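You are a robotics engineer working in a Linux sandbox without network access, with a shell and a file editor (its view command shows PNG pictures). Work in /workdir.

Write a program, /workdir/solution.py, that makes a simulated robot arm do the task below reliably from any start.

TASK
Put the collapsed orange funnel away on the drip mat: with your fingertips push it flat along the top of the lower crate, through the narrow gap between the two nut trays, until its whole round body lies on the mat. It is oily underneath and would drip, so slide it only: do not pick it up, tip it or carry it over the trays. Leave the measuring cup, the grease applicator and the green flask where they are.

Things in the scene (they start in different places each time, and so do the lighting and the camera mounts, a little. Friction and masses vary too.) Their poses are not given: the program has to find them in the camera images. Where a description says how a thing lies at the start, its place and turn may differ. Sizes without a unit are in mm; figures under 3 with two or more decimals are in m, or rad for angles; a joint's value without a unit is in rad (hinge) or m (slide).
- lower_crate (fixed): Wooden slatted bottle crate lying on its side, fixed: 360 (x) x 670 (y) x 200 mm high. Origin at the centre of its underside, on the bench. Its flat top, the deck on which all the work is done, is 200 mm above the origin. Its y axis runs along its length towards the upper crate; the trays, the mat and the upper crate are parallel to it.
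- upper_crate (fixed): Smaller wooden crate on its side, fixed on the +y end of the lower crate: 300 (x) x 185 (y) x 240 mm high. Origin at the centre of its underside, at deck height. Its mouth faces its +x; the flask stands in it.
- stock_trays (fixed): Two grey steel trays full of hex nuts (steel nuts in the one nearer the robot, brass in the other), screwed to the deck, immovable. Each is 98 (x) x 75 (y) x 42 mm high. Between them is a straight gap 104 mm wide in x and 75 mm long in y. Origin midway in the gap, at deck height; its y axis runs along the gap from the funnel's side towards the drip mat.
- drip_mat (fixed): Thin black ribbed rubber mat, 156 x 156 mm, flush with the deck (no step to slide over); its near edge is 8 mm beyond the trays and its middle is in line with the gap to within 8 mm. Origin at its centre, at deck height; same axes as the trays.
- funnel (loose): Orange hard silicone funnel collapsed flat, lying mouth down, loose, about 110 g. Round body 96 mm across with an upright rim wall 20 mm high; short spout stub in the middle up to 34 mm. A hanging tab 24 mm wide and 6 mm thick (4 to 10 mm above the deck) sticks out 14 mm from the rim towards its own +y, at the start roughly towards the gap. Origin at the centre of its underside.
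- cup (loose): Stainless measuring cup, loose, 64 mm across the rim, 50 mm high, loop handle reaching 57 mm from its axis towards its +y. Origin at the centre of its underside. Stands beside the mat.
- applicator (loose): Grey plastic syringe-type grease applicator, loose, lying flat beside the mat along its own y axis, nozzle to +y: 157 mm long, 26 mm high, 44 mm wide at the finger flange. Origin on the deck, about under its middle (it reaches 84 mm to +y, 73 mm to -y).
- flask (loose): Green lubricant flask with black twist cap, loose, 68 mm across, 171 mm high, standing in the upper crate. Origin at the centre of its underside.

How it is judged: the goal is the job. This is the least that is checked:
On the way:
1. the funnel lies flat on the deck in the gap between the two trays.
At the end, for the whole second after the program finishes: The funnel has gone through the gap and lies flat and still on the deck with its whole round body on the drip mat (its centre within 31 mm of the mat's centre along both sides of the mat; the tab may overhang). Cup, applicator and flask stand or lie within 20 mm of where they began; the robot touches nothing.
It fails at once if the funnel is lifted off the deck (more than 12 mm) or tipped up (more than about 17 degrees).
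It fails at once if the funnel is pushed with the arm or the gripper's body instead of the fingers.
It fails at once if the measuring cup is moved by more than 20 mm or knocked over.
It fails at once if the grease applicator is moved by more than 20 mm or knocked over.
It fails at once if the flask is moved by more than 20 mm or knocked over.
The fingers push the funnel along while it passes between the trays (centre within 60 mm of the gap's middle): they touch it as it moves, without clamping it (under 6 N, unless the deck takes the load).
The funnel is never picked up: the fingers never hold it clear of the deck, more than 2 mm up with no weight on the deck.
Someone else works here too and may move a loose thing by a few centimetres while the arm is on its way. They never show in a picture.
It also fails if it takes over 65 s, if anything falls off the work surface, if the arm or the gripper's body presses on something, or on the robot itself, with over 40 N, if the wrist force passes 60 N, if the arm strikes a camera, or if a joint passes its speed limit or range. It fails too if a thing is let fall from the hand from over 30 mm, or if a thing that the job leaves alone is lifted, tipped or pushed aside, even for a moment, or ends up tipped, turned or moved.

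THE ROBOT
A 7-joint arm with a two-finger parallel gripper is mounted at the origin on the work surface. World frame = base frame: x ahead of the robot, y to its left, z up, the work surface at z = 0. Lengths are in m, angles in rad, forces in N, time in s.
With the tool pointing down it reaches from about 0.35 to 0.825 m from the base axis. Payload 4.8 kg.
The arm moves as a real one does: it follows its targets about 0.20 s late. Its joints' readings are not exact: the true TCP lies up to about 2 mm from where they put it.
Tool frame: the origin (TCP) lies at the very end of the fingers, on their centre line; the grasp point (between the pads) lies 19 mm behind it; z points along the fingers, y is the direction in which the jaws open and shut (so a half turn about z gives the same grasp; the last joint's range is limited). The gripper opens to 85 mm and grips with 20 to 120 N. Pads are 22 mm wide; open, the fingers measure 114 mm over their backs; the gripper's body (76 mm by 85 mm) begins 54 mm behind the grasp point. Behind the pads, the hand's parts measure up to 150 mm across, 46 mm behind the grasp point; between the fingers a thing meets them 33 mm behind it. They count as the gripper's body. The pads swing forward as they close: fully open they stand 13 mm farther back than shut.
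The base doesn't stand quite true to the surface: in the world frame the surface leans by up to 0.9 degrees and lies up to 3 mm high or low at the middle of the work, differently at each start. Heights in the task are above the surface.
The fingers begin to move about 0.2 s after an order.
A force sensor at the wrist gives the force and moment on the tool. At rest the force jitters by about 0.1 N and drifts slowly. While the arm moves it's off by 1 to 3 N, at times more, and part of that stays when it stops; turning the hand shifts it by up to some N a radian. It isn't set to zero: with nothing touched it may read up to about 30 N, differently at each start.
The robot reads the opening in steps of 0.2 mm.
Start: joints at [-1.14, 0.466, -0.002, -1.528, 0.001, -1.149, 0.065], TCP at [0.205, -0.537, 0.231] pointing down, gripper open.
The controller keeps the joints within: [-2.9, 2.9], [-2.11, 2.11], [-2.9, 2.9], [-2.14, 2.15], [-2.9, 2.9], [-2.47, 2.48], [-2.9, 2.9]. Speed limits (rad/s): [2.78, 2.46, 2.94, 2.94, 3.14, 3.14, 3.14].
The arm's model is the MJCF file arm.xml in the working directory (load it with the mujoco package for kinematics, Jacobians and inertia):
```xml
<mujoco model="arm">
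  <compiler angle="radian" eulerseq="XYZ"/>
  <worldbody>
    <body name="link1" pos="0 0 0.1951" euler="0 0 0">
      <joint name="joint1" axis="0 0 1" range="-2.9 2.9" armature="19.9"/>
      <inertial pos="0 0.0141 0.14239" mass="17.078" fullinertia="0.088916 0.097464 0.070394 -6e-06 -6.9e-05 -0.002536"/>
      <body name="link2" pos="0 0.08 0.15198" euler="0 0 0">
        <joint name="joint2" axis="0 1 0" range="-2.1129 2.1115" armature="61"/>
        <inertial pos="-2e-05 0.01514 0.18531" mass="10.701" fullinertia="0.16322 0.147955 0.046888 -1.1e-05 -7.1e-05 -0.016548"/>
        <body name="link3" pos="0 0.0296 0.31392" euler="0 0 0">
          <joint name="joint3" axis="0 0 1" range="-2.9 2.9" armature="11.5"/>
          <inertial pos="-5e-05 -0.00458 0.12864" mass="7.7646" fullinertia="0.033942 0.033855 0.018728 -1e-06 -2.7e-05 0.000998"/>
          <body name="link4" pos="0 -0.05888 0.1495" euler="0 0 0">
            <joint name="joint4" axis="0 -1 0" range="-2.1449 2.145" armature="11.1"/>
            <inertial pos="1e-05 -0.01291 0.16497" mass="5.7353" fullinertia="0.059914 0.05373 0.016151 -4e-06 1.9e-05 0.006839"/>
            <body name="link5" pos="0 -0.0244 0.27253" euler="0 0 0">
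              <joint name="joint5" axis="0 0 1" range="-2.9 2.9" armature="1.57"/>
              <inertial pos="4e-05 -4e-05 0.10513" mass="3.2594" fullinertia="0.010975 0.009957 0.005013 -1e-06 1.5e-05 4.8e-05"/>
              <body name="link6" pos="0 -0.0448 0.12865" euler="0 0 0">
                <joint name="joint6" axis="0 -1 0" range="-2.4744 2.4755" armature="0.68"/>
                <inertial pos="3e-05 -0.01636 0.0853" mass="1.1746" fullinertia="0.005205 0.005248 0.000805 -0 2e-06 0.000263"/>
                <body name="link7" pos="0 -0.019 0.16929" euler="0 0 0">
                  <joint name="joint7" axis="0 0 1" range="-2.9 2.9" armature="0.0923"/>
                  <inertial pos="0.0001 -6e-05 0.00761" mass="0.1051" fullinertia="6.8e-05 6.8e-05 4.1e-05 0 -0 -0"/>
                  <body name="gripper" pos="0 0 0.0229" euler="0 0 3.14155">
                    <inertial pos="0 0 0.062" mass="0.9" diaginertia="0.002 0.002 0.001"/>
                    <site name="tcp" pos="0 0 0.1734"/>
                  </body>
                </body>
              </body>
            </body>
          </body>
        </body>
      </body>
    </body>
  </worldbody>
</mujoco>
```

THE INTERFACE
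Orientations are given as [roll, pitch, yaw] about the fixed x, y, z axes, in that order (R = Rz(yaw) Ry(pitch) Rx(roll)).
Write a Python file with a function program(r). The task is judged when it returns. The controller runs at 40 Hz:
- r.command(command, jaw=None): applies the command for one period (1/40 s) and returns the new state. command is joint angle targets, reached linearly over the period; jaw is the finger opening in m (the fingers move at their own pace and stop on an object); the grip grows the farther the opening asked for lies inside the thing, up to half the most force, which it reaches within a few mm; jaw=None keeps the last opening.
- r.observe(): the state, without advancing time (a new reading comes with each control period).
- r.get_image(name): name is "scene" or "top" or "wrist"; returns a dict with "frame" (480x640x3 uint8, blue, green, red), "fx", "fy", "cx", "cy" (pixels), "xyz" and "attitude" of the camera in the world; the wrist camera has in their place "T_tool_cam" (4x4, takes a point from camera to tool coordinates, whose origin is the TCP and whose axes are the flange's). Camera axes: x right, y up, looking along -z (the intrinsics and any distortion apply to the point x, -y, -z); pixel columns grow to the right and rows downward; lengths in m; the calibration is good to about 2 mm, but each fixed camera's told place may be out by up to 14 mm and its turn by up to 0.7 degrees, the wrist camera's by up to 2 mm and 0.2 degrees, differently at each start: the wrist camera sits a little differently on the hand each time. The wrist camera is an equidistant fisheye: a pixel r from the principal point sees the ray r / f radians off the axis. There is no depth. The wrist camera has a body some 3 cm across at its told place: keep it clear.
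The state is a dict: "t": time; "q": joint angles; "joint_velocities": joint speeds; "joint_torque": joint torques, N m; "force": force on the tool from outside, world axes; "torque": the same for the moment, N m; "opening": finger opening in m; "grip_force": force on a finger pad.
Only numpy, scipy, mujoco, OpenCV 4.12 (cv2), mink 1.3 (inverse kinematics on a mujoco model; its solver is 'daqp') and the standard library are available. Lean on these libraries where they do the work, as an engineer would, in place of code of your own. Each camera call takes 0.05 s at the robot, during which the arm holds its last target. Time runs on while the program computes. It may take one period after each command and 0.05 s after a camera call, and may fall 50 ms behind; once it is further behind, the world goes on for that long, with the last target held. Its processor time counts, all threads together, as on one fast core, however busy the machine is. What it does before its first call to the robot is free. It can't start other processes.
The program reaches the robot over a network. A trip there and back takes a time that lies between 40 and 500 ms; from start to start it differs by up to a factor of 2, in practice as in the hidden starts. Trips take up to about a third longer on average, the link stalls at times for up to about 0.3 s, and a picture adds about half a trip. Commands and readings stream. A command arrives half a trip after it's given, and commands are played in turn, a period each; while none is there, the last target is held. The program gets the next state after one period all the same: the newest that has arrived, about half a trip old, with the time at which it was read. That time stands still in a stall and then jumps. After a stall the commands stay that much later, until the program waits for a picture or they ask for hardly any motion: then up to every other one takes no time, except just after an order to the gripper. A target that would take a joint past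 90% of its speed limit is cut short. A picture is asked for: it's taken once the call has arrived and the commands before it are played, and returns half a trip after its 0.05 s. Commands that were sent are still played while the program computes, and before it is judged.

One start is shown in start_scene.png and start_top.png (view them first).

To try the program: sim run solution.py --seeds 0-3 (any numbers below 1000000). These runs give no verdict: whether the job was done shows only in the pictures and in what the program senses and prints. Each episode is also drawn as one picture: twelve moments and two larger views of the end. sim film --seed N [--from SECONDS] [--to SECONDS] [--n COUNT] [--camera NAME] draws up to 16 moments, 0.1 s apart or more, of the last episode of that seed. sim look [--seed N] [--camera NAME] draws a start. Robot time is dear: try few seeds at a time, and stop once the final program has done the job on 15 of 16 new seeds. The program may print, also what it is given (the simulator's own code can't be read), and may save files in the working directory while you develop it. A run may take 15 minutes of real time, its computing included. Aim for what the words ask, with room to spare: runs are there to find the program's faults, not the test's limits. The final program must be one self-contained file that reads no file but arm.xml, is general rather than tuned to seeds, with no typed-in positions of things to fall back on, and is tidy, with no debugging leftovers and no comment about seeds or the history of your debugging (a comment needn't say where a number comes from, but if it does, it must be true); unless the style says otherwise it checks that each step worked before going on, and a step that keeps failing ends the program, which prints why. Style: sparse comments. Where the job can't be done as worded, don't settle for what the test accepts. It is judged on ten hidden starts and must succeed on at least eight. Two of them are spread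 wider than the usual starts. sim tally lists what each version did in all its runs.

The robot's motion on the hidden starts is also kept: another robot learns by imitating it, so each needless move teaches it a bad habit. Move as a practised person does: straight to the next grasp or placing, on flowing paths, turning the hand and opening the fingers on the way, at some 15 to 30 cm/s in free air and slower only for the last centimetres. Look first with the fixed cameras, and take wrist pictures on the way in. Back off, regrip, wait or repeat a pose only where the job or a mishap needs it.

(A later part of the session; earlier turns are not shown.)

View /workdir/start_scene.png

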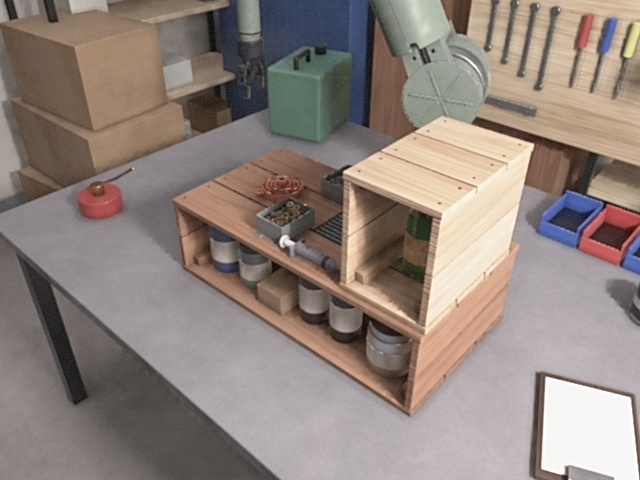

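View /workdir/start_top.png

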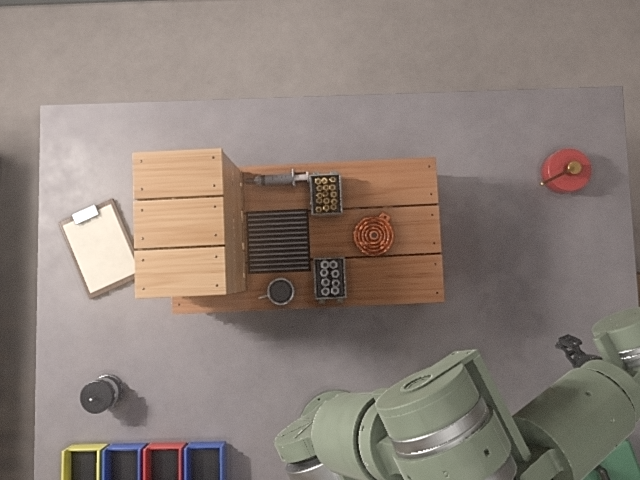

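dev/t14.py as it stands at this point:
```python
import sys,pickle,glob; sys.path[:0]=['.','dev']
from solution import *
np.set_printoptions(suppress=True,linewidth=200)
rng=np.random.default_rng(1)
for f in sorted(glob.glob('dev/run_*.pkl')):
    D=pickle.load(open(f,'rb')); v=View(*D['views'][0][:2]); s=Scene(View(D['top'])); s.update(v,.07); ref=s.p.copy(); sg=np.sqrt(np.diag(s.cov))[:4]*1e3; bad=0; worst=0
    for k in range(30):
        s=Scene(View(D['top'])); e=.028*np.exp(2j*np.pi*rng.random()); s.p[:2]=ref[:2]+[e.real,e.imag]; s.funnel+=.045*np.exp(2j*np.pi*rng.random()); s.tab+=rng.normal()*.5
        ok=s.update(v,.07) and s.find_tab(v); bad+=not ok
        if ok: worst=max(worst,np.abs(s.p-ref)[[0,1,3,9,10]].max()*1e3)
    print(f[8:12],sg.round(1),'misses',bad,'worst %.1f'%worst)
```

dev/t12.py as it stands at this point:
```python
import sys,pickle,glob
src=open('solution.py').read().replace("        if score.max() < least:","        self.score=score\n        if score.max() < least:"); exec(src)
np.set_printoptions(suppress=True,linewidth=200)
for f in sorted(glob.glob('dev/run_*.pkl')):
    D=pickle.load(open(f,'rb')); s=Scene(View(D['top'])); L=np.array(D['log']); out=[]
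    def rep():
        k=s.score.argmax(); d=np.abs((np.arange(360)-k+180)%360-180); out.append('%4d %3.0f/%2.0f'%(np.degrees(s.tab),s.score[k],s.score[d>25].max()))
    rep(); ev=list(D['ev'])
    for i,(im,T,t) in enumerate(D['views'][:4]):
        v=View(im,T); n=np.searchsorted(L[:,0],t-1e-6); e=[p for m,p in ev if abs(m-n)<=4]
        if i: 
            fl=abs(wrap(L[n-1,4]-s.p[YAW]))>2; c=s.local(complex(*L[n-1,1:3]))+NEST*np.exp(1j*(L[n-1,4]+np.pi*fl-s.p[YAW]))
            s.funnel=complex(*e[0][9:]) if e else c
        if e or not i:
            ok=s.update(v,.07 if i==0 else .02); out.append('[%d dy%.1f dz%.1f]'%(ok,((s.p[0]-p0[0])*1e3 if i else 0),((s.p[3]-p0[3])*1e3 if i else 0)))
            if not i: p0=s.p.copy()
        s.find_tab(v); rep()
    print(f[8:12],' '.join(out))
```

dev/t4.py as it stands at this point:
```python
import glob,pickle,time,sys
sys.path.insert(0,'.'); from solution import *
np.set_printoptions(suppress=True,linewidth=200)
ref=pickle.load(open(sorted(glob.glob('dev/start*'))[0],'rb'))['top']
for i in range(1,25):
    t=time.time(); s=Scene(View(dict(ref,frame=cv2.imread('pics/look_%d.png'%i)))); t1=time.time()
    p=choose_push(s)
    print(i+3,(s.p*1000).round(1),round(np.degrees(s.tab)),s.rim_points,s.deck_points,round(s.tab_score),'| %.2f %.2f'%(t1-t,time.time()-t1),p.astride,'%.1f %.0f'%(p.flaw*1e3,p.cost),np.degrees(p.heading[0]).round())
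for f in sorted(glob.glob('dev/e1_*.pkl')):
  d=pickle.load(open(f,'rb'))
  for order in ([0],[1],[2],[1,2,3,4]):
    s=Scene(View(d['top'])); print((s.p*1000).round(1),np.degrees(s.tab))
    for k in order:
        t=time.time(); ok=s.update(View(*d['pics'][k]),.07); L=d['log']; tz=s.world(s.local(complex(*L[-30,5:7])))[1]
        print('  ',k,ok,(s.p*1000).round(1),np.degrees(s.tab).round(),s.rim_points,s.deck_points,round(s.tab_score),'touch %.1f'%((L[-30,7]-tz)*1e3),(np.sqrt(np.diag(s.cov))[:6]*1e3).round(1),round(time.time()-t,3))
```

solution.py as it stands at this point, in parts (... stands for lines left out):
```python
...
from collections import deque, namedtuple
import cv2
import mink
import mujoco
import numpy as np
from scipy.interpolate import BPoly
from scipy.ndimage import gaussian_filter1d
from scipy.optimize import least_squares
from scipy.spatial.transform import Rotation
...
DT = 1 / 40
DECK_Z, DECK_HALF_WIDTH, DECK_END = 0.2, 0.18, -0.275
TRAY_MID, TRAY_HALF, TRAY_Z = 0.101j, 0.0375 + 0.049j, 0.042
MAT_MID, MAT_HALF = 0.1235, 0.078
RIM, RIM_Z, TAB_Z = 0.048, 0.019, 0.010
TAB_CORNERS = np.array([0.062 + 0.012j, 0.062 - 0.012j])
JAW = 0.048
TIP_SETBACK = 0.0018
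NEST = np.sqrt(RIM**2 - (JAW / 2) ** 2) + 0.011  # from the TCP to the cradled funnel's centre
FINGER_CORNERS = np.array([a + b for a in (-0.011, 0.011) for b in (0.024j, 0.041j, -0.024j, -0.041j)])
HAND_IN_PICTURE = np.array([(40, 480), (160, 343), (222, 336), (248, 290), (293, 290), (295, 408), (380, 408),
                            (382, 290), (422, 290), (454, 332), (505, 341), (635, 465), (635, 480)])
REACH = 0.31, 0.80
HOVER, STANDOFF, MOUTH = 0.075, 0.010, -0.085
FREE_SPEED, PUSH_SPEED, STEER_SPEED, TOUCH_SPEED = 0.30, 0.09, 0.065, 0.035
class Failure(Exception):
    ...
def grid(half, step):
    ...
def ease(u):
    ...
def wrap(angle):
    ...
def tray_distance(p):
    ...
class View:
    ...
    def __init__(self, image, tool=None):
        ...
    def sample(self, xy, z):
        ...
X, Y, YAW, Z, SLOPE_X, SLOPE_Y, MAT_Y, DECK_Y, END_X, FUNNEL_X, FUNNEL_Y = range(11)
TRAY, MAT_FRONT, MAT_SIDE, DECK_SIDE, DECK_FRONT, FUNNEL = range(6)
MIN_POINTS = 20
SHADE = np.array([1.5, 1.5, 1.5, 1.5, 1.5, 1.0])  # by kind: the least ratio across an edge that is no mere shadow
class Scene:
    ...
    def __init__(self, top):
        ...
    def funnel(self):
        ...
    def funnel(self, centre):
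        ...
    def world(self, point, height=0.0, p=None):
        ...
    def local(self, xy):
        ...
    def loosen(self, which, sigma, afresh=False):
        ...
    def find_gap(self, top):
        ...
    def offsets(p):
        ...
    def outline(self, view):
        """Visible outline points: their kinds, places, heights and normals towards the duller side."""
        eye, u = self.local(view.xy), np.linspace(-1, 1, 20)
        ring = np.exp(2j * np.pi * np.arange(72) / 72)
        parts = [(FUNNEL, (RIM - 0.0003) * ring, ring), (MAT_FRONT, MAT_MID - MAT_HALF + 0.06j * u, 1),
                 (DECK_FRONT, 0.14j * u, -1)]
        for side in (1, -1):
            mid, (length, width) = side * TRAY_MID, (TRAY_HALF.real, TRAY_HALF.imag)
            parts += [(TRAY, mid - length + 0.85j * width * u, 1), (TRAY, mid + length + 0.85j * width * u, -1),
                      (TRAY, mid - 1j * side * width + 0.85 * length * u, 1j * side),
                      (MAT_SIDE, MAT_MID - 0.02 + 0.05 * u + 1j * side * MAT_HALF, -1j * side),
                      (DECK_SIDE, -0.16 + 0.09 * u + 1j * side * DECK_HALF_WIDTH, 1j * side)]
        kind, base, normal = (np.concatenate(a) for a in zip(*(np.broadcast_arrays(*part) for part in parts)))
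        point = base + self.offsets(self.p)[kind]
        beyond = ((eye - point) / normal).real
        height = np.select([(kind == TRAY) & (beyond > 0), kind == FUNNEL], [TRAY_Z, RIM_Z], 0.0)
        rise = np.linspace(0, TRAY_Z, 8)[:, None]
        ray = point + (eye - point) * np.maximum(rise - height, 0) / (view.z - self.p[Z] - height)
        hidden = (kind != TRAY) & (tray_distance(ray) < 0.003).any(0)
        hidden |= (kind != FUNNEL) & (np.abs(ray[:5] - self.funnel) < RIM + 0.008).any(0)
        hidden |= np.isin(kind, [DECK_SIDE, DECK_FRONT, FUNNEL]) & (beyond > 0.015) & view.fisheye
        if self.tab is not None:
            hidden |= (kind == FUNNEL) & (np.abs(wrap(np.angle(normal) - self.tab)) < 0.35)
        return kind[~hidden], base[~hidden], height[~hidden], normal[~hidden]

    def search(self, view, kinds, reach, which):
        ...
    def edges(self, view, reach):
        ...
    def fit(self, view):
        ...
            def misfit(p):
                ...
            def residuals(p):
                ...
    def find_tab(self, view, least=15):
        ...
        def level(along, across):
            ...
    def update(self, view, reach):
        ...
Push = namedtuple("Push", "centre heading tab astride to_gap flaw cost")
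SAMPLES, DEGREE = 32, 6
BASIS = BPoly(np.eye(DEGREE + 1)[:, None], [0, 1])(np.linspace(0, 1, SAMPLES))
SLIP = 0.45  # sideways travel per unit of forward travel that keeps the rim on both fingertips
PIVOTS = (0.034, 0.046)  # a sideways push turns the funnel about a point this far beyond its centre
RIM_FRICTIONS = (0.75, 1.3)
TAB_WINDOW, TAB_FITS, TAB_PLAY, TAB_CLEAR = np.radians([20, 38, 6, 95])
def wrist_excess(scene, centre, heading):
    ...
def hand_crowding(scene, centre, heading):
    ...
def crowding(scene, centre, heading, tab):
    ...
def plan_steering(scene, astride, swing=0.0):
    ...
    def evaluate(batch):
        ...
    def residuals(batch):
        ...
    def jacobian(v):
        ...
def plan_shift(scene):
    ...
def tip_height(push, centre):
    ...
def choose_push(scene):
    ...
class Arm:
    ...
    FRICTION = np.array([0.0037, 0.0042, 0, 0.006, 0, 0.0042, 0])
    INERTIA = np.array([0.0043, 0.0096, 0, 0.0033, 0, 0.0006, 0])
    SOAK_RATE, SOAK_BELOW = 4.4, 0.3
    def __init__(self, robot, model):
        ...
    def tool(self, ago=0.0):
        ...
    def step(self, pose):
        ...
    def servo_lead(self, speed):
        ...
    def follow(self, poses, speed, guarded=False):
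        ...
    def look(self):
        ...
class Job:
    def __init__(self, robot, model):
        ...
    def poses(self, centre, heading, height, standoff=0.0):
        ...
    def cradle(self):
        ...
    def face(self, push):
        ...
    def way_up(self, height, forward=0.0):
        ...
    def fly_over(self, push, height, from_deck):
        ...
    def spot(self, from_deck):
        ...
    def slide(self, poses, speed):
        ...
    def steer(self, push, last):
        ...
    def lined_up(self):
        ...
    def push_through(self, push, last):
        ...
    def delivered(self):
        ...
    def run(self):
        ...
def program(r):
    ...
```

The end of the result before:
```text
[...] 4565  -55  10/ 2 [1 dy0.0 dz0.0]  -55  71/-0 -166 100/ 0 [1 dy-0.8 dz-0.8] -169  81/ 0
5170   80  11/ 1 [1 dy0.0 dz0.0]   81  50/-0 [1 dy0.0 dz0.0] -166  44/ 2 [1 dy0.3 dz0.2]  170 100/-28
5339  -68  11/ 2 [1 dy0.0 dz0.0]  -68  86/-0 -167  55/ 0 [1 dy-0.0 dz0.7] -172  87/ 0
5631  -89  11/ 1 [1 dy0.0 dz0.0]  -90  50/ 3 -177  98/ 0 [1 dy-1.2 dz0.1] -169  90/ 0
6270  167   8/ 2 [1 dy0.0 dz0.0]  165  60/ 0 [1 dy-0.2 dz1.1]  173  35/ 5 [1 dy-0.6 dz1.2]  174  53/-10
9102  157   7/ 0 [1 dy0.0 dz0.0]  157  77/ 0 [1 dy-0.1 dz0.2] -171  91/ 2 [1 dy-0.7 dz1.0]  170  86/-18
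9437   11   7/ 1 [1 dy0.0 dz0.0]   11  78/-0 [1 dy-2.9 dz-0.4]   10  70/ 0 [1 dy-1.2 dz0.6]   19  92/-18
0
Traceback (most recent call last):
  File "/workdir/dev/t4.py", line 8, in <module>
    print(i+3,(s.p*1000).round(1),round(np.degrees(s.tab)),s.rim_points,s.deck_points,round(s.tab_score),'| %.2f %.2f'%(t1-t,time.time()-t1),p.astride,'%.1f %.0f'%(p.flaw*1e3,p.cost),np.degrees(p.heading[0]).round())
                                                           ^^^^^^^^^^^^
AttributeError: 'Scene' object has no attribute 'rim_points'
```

```bash
cd /workdir; python - <<'E'
s=open('solution.py').read()
s=s.replace("(DECK_FRONT, 0.14j * u, -1)","(DECK_FRONT, 0.165j * long, -1)").replace("(DECK_SIDE, -0.16 + 0.09 * u + 1j","(DECK_SIDE, -0.155 + 0.105 * long + 1j")
s=s.replace("eye, u = self.local(view.xy), np.linspace(-1, 1, 20)","eye, u, long = self.local(view.xy), np.linspace(-1, 1, 20), np.linspace(-1, 1, 36)")
open('solution.py','w').write(s)
E
export OPENBLAS_NUM_THREADS=1; python dev/t14.py | awk '{print $1,$(NF-2),$NF}' | xargs; python dev/t12.py | grep -o '\[[^]]*\]' | sort | uniq -c | sort -k3 | awk '{print $2,$3,$4}' | xargs; sed -i 's/,s.rim_points,s.deck_points,round(s.tab_score)//' dev/t4.py; python dev/t4.py 2>/dev/null | head -24 | cut -c1-140
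```

```text
0158 0 0.4 0598 0 0.2 0912 0 0.4 1130 0 0.1 1198 0 0.4 1312 0 0.3 1346 0 0.7 1371 0 0.2 1380 0 0.2 1728 0 0.2 1995 0 0.3 2397 0 0.1 3012 0 0.1 3322 0 0.1 3354 0 0.3 4210 0 0.5 4565 0 0.2 5170 0 0.2 5339 0 0.2 5631 0 0.2 6270 0 0.4 9102 0 0.1 9437 0 0.3
[1 dy-0.0 dz-0.1] [1 dy-0.1 dz0.2] [1 dy-0.1 dz0.5] [1 dy-0.2 dz-0.1] [1 dy-0.2 dz0.6] [1 dy-0.3 dz0.8] [1 dy-0.4 dz1.1] [1 dy-0.5 dz0.3] [1 dy-0.6 dz0.9] [1 dy-0.7 dz-0.7] [1 dy-0.7 dz1.1] [1 dy-0.7 dz1.4] [1 dy-0.8 dz-0.7] [1 dy-0.8 dz0.8] [1 dy-0.9 dz-0.5] [1 dy-1.0 dz-0.4] [1 dy-1.0 dz0.1] [1 dy-1.0 dz0.6] [1 dy-1.0 dz1.0] [1 dy-1.2 dz0.1] [1 dy-1.2 dz0.9] [1 dy-1.2 dz1.2] [1 dy-1.6 dz0.1] [1 dy-1.7 dz0.6] [1 dy-1.8 dz0.1] [0 dy0.0 dz0.0] [1 dy0.0 dz0.0] [1 dy0.0 dz0.1] [1 dy0.0 dz0.9] [1 dy0.1 dz-0.5] [1 dy0.1 dz0.2] [1 dy0.1 dz0.3] [1 dy0.2 dz1.6] [1 dy0.3 dz1.5] [1 dy0.6 dz-0.5] [1 dy0.6 dz1.0] [1 dy0.7 dz-0.5] [1 dy1.0 dz-0.2] [1 dy1.0 dz-0.7] [1 dy1.1 dz-0.1]
4 [ 528.3 -106.2 1455.2  200.     0.     0.     1.2   10.5 -277.9 -195.9   -6.3] -101 | 0.05 0.06 True 0.1 129 73.0
5 [ 480.7   79.  1543.1  200.     0.     0.     2.8   -7.8 -277.1 -208.5  -73.3] -95 | 0.05 0.02 True 0.1 77 79.0
6 [ 516.3   77.6 1548.2  200.     0.     0.     7.9    4.9 -277.9 -194.9  -40.1] -71 | 0.05 0.06 True 0.1 173 103.0
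7 [ 450.5  -36.1 1488.5  200.     0.     0.     4.1    8.5 -279.1 -128.4  -51.5] 161 | 0.05 0.02 True 0.6 155 -13.0
8 [ 465.9   20.9 1657.5  200.     0.     0.     6.    -7.9 -276.4 -138.5   43.5] 95 | 0.05 0.02 True 0.1 62 -79.0
9 [ 426.9 -142.6 1706.4  200.     0.     0.     4.7  -11.4 -275.4 -206.6   67. ] 98 | 0.05 0.03 True 0.1 72 -76.0
10 [ 466.2 -134.3 1459.2  200.     0.     0.    -0.9   -2.3 -274.9 -160.7  -34.2] -102 | 0.05 0.02 True 0.1 65 72.0
11 [ 403.    -3.9 1460.9  200.     0.     0.    -3.5   10.2 -277.7 -200.2  -95.2] -68 | 0.05 0.05 True 0.1 134 106.0
12 [ 564.8  -93.3 1493.4  200.     0.     0.     5.9   11.  -275.1 -202.1   48.2] 73 | 0.05 0.05 True 0.1 161 -101.0
13 [ 431.9   59.1 1533.7  200.     0.     0.     4.8    8.2 -277.  -146.5  -52.6] 157 | 0.05 0.02 True 0.3 96 -17.0
14 [ 516.2   27.2 1681.   200.     0.     0.    -2.1   -0.8 -276.4 -203.1  103.9] 90 | 0.05 0.02 True 0.0 79 -84.0
15 [ 447.1  -69.  1444.5  200.     0.     0.    -0.3    0.3 -276.6 -194.9  -23.6] -147 | 0.05 0.00 True 0.0 31 27.0
16 [ 602.2  -13.8 1571.6  200.     0.     0.     5.    -8.6 -278.1 -127.1   79.5] 37 | 0.05 0.06 True 0.1 181 -137.0
17 [ 579.3  -75.3 1535.7  200.     0.     0.     6.1    5.3 -276.5 -145.   -31.9] 38 | 0.05 0.01 False 0.0 31 18.0
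18 [ 548.5   67.  1441.9  200.     0.     0.    -5.6   -0.1 -277.4 -172.4   15.2] -90 | 0.05 0.03 True 0.3 236 84.0
19 [ 531.8   15.9 1465.   200.     0.     0.     2.5   -2.7 -276.6 -155.1  -79.8] -108 | 0.05 0.03 True 0.0 42 66.0
20 [ 562.8   45.9 1605.1  200.     0.     0.     3.6    6.  -275.2 -148.8   -8.5] 50 | 0.05 0.01 False 0.1 29 31.0
21 [ 498.   -77.  1491.5  200.     0.     0.    -5.4   12.  -274.4 -185.6   17.3] 104 | 0.05 0.03 True 0.1 95 -70.0
22 [ 555.7  -89.8 1651.1  200.     0.     0.     1.9   -8.2 -278.8 -159.3   74.7] 79 | 0.05 0.02 True 0.1 84 -95.0
23 [ 473.   -98.8 1456.4  200.     0.     0.     7.2    5.2 -275.2 -137.2  -61.1] 80 | 0.05 0.04 True 0.8 634 -94.0
24 [ 558.1 -132.4 1574.1  200.     0.     0.    -5.9    7.6 -276.1 -202.7  -20.8] -80 | 0.05 0.05 True 0.2 180 94.0
25 [ 531.2  -11.9 1581.2  200.     0.     0.     3.3   -7.9 -276.3 -152.    84.8] -72 | 0.05 0.01 False 0.1 81 -54.0
26 [ 612.2  -11.5 1636.7  200.     0.     0.    -6.9    1.9 -275.2 -134.2  -30.8] -56 | 0.05 0.05 True 0.2 193 118.0
27 [ 469.7 -160.6 1518.8  200.     0.     0.    -4.2   -4.  -275.7 -140.9   22.1] 178 | 0.05 0.00 True 0.0 12 0.0
```

```bash
cd /workdir; cat > dev/early.py <<'E'
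exec(open('/workdir/dev/wrap.py').read())
_i=Scene.__init__
def _j(s,v): _i(s,v); s.funnel+=.04*np.exp(1j*(s.p[0]*1e4)); s.tab=wrap(s.tab+.5)
Scene.__init__=_j
E
cat > dev/late.py <<'E'
exec(open('/workdir/dev/wrap.py').read())
_s=Job.spot
def _t(s,fd):
    p=_s(s,fd)
    if not fd: s.scene.funnel+=.03*np.exp(1j*(p.heading[0]+2.4)); p=choose_push(s.scene)
    return p
Job.spot=_t
E
sim run dev/early.py --seeds 4,12 | grep -v -e printed -e drawn; sim run dev/late.py --seeds 10,21 | grep -v -e printed -e drawn
```

```text
seed 4: ran (14.82 s, 0.07 s of it while the program computed)
  peaks (forces smoothed over 0.04 s; joint_speed as a share of its limit): {'wrist_N': 0.8, 'joint_speed': 0.33}
    top gap [ 546. -102.] 82 funnel (-193+34j) -72
     spot t=2.6 (-198-10.6j) -102 (58, 88) astride gap True flaw 0.1 cost 119 head0 72
     steer t=8.3 (-86.3+8.2j) -174   flip 1 h 6.0..7.5 rmin 0.54
     lined_up t=8.8 (-86.3+8.2j) -173 (58, 88) 
     delivered t=13.5 (123.7+2j) -173 (41, 165)  mat_y -1.8
    OK saved 3514
seed 12: ran (14.59 s, 0.15 s of it while the program computed)
  peaks (forces smoothed over 0.04 s; joint_speed as a share of its limit): {'wrist_N': 0.59, 'joint_speed': 0.32}
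    top gap [580. -98.] 84 funnel (-191+8j) 102
     spot t=2.7 (-203.5+47.3j) 75 (50, 77) astride gap True flaw 0.1 cost 157 head0 -99
     steer t=8.3 (-85.4-4.1j) 172   flip 0 h 4.2..7.1 rmin 0.54
     lined_up t=8.6 (-86.3-6.4j) 169 (49, 64) 
     delivered t=13.3 (122.8+2.8j) 169 (64, 106)  mat_y 6.5
    OK saved 2153
2 run
seed 10: ran (25.98 s, 0.12 s of it while the program computed)
  peaks (forces smoothed over 0.04 s; joint_speed as a share of its limit): {'wrist_N': 1.84, 'joint_speed': 0.69}
    top gap [ 466. -152.] 84 funnel (-161-34j) -102
     spot t=2.6 (-189.5-50j) -102 (64, 105) astride gap True flaw 0.1 cost 64 head0 72
     steer t=7.3 (-85.9+4.2j) -170   flip 1 h 4.9..7.7 rmin 0.53
     lined_up t=7.9 (-85.9+4.2j) -170 (64, 105) FAIL
     spot t=10.8 (-87.1+31.6j) -119 (64, 104) friction gap False flaw 0.0 cost 0 head0 -83
     steer t=14.7 (-108-56j) -119   flip 0 h 6.9..9.5 rmin 0.43
     spot t=16.6 (-102.8-54.1j) -120 (63, 129) astride gap True flaw 0.0 cost 21 head0 54
     steer t=19.2 (-86.2-26.4j) -139   flip 1 h 5.8..7.4 rmin 0.53
     lined_up t=19.5 (-86.2-26.4j) -135 (63, 129) 
     delivered t=24.7 (122.6+0.5j) -135 (36, 168)  mat_y -0.3
    OK saved 4594
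seed 21: ran (24.88 s, 0.15 s of it while the program computed)
  peaks (forces smoothed over 0.04 s; joint_speed as a share of its limit): {'wrist_N': 1.02, 'joint_speed': 0.43}
    top gap [538. -85.] 83 funnel (-186+17j) 105
     spot t=2.6 (-176.6+44.3j) 104 (63, 73) astride gap True flaw 0.1 cost 57 head0 -70
     steer t=6.5 (-89.9-5.1j) 169   flip 0 h 4.6..7.0 rmin 0.49
     lined_up t=6.8 (-89.9-5.1j) 169 (9, 56) FAIL
     spot t=8.2 (-99.2-80.4j) 112 (47, 77) friction gap False flaw 0.0 cost 0 head0 100
     steer t=13.2 (-167.1+36.3j) 112   flip 1 h 8.6..0.0 rmin 0.57
     spot t=15.2 (-165.6+34.8j) 111 (64, 74) astride gap True flaw 0.1 cost 46 head0 -63
     steer t=18.7 (-86-5.1j) 170   flip 0 h 5.3..7.2 rmin 0.50
     lined_up t=19.0 (-85.2-6.9j) 168 (55, 56) 
     delivered t=23.6 (121.1-2.1j) 168 (64, 107)  mat_y -6.7
    OK saved 3432
2 run
```

```bash
cd /workdir; md5sum solution.py; sim run solution.py --seeds 2000-2007 | grep -v -e printed:
```

```text
81de7b0a7aca1fc4ddfce5f86da860de  solution.py
seed 2000: ran (13.32 s, 0.05 s of it while the program computed)
  peaks (forces smoothed over 0.04 s; joint_speed as a share of its limit): {'wrist_N': 0.75, 'joint_speed': 0.26}
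    The funnel is on the mat.
seed 2001: ran (13.29 s)
  peaks (forces smoothed over 0.04 s; joint_speed as a share of its limit): {'wrist_N': 1.04, 'joint_speed': 0.3}
    The funnel is on the mat.
seed 2002: ran (13.6 s, 0.07 s of it while the program computed)
  peaks (forces smoothed over 0.04 s; joint_speed as a share of its limit): {'wrist_N': 0.7, 'joint_speed': 0.63}
    The funnel is on the mat.
seed 2003: ran (17.6 s, 0.12 s of it while the program computed)
  peaks (forces smoothed over 0.04 s; joint_speed as a share of its limit): {'wrist_N': 1.11, 'joint_speed': 0.66}
    The funnel is on the mat.
seed 2004: ran (12.47 s)
  peaks (forces smoothed over 0.04 s; joint_speed as a share of its limit): {'wrist_N': 0.95, 'joint_speed': 0.25}
    The funnel is on the mat.
seed 2005: ran (13.21 s, 0.13 s of it while the program computed)
  peaks (forces smoothed over 0.04 s; joint_speed as a share of its limit): {'wrist_N': 0.68, 'joint_speed': 0.22}
    The funnel is on the mat.
seed 2006: ran (13.83 s)
  peaks (forces smoothed over 0.04 s; joint_speed as a share of its limit): {'wrist_N': 0.71, 'joint_speed': 0.34}
    The funnel is on the mat.
seed 2007: ran (16.1 s)
  peaks (forces smoothed over 0.04 s; joint_speed as a share of its limit): {'wrist_N': 0.88, 'joint_speed': 0.23}
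    The funnel is on the mat.
seed 2000 drawn, picture: /workdir/pics/film_51_2000.png
seed 2001 drawn, picture: /workdir/pics/film_51_2001.png
seed 2002 drawn, picture: /workdir/pics/film_51_2002.png
seed 2003 drawn, picture: /workdir/pics/film_51_2003.png
seed 2004 drawn, picture: /workdir/pics/film_51_2004.png
seed 2005 drawn, picture: /workdir/pics/film_51_2005.png
seed 2006 drawn, picture: /workdir/pics/film_51_2006.png
seed 2007 drawn, picture: /workdir/pics/film_51_2007.png
8 run
```

```bash
cd /workdir; sim run solution.py --seeds 2008-2015 | grep -v -e printed: -e drawn; python -c "
import cv2,glob,numpy as np
ims=[]
for s in range(2000,2016):
    a=cv2.imread(glob.glob('pics/film_*_%d.png'%s)[0])[675:,:600]; a=cv2.resize(a,(450,338)); cv2.putText(a,str(s),(380,20),0,.6,(0,255,255),2); ims.append(a)
cv2.imwrite('dev/a.png',np.vstack([np.hstack(ims[i:i+4]) for i in range(0,16,4)]))"; sim tally | tail -2
```

View /workdir/dev/a.png

View /workdir/pics/film_51_2003.png

```text
seed 2008: ran (12.97 s)
  peaks (forces smoothed over 0.04 s; joint_speed as a share of its limit): {'wrist_N': 0.71, 'joint_speed': 0.42}
    The funnel is on the mat.
seed 2009: ran (12.33 s)
  peaks (forces smoothed over 0.04 s; joint_speed as a share of its limit): {'wrist_N': 0.8, 'joint_speed': 0.46}
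    The funnel is on the mat.
seed 2010: ran (15.82 s, 0.12 s of it while the program computed)
  peaks (forces smoothed over 0.04 s; joint_speed as a share of its limit): {'wrist_N': 1.11, 'joint_speed': 0.26}
    The funnel is on the mat.
seed 2011: ran (11.76 s)
  peaks (forces smoothed over 0.04 s; joint_speed as a share of its limit): {'wrist_N': 1.81, 'joint_speed': 0.22}
    The funnel is on the mat.
seed 2012: ran (15.77 s, 0.12 s of it while the program computed)
  peaks (forces smoothed over 0.04 s; joint_speed as a share of its limit): {'wrist_N': 1.07, 'joint_speed': 0.2}
    The funnel is on the mat.
seed 2013: ran (16.15 s, 0.08 s of it while the program computed)
  peaks (forces smoothed over 0.04 s; joint_speed as a share of its limit): {'wrist_N': 1.08, 'joint_speed': 0.22}
    The funnel is on the mat.
seed 2014: ran (12.54 s)
  peaks (forces smoothed over 0.04 s; joint_speed as a share of its limit): {'wrist_N': 0.58, 'joint_speed': 0.19}
    The funnel is on the mat.
seed 2015: ran (17.16 s, 0.12 s of it while the program computed)
  peaks (forces smoothed over 0.04 s; joint_speed as a share of its limit): {'wrist_N': 1.1, 'joint_speed': 0.27}
    The funnel is on the mat.
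8 run
version 8, dev/late.py: 2 runs, on seeds 10,21; peak wrist force 2 N, highest fall 0 mm, largest shift of a thing to be left alone 0 mm
version 9, solution.py as it stands: 16 runs, on seeds 2000-2015; peak wrist force 2 N, highest fall 0 mm, largest shift of a thing to be left alone 0 mm
```

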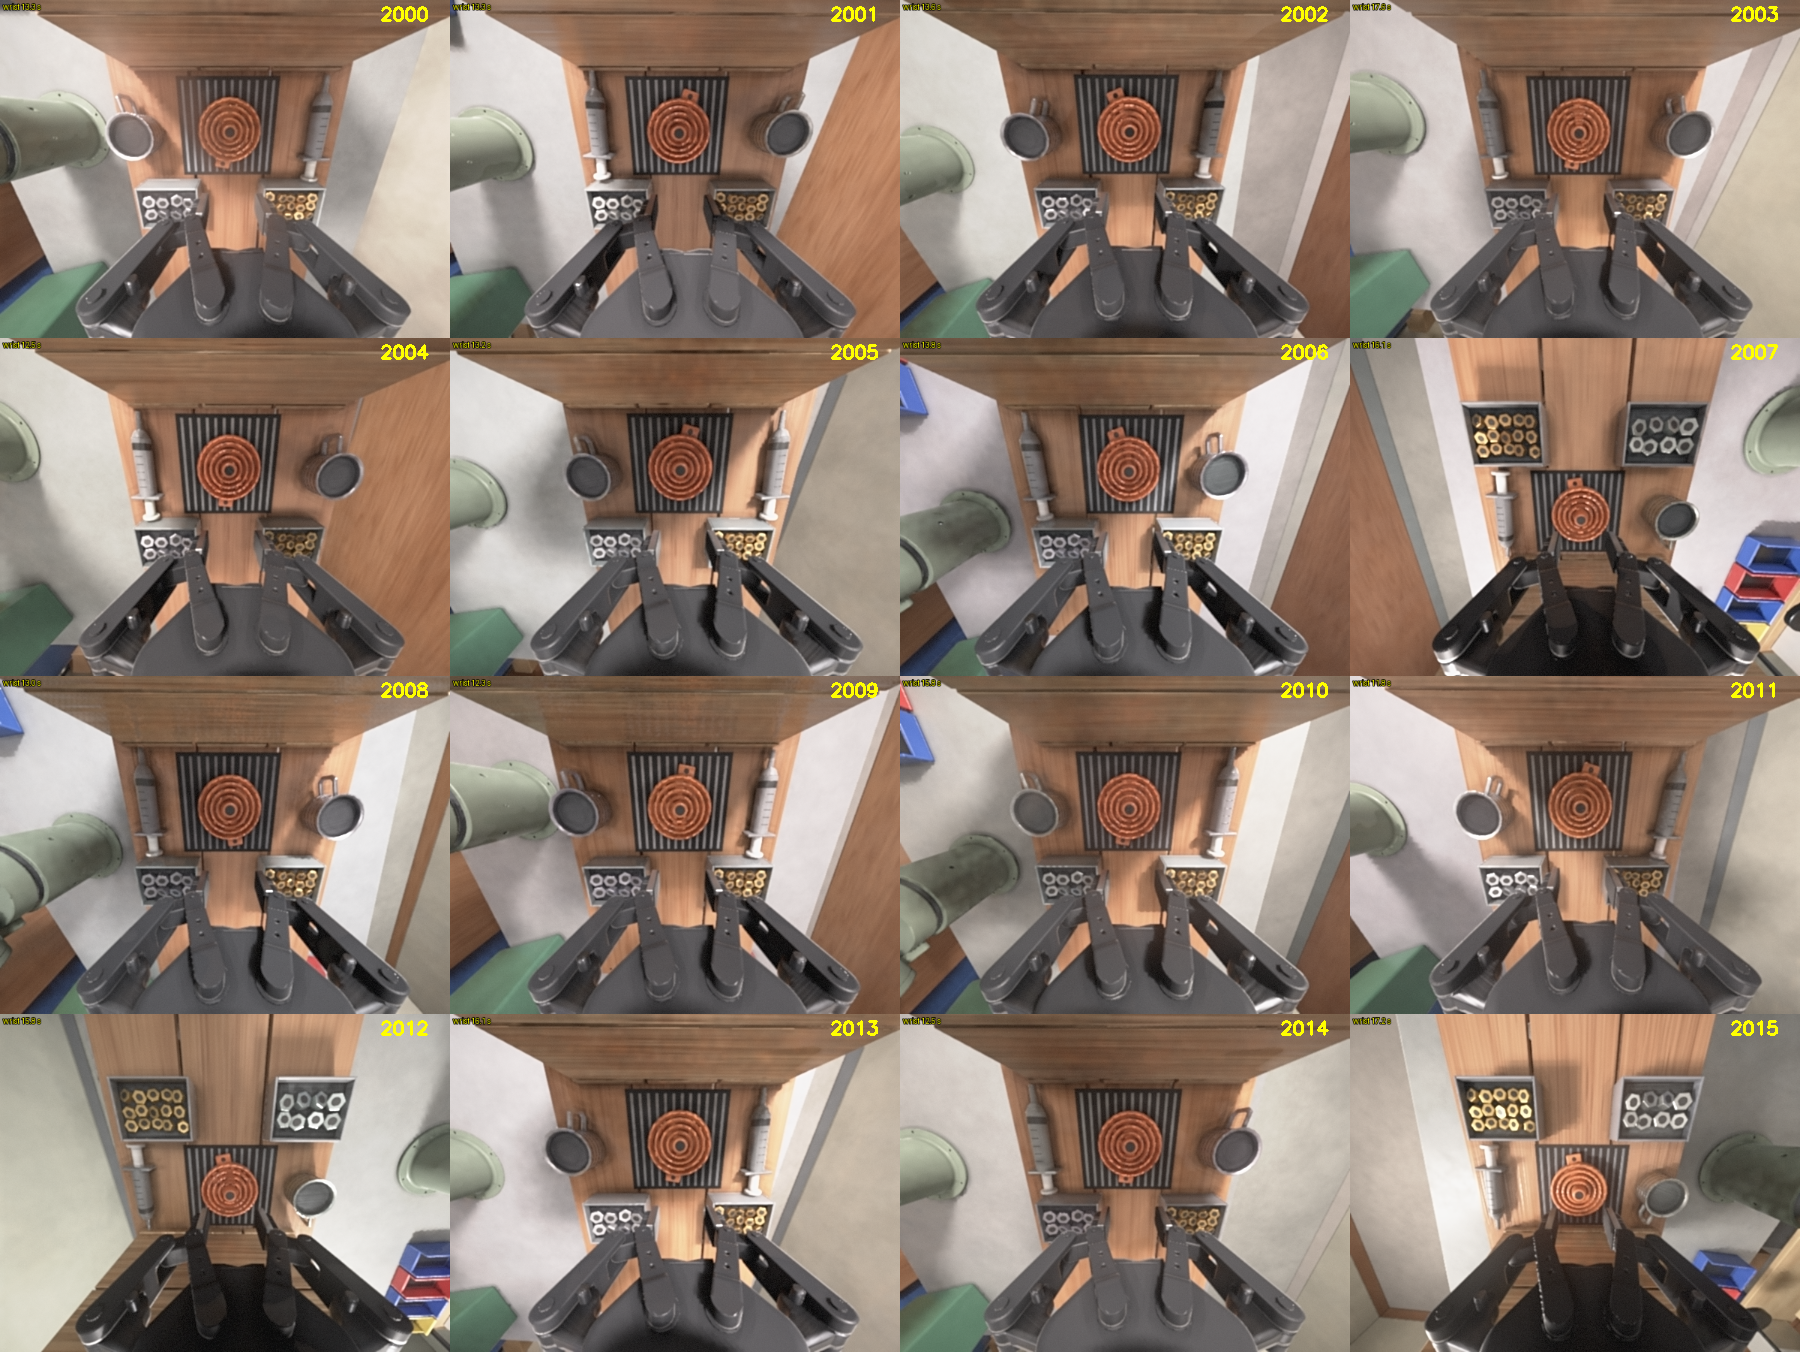

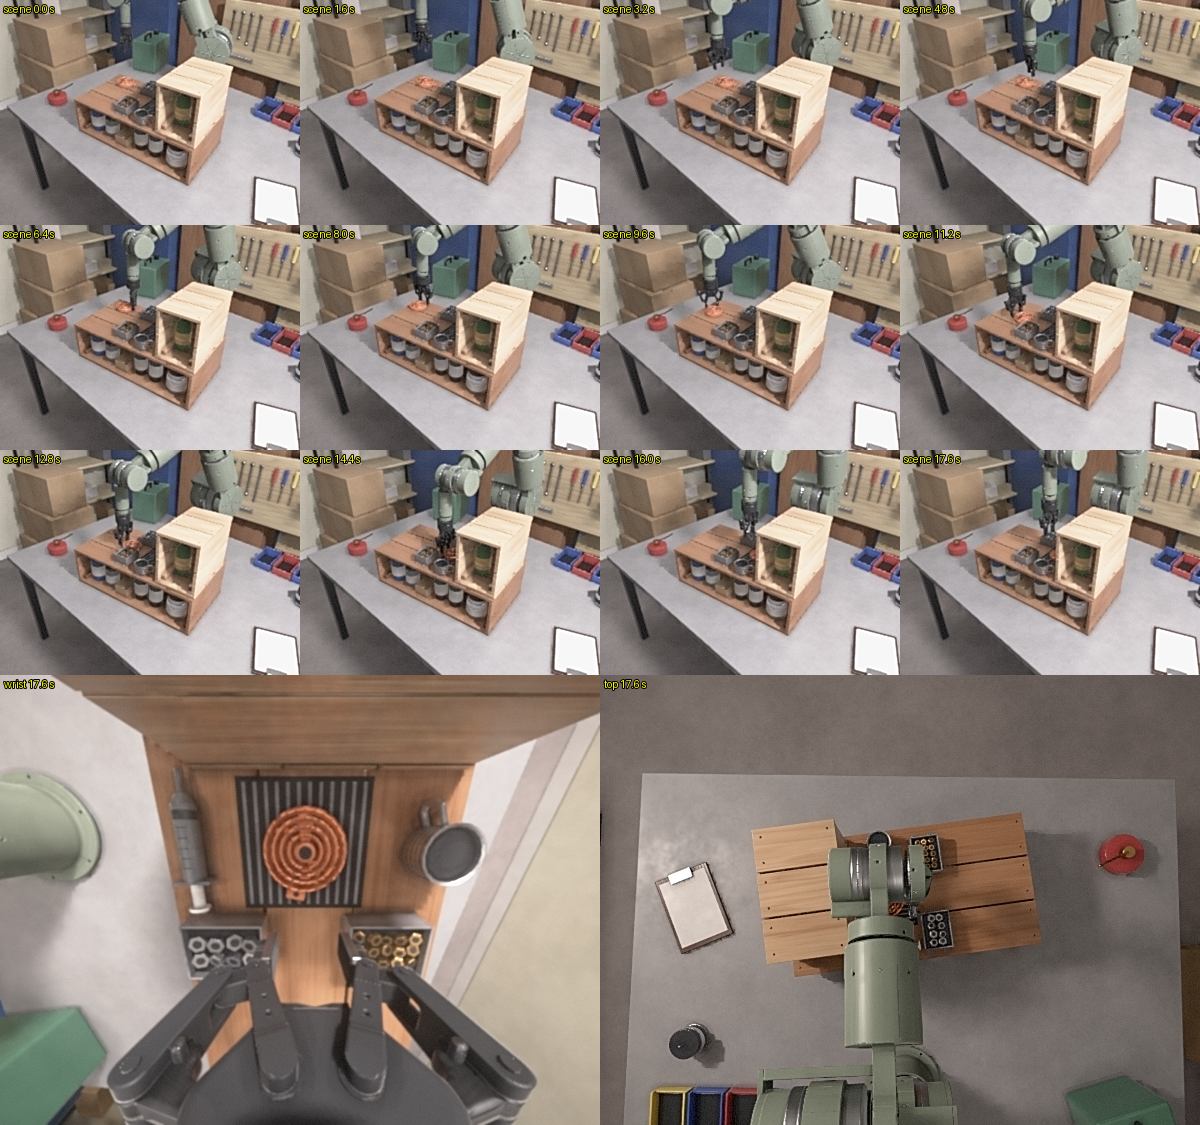

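```bash
cd /workdir; rm -rf __pycache__; md5sum solution.py; wc -l solution.py
```

```text
81de7b0a7aca1fc4ddfce5f86da860de  solution.py
597 solution.py
```

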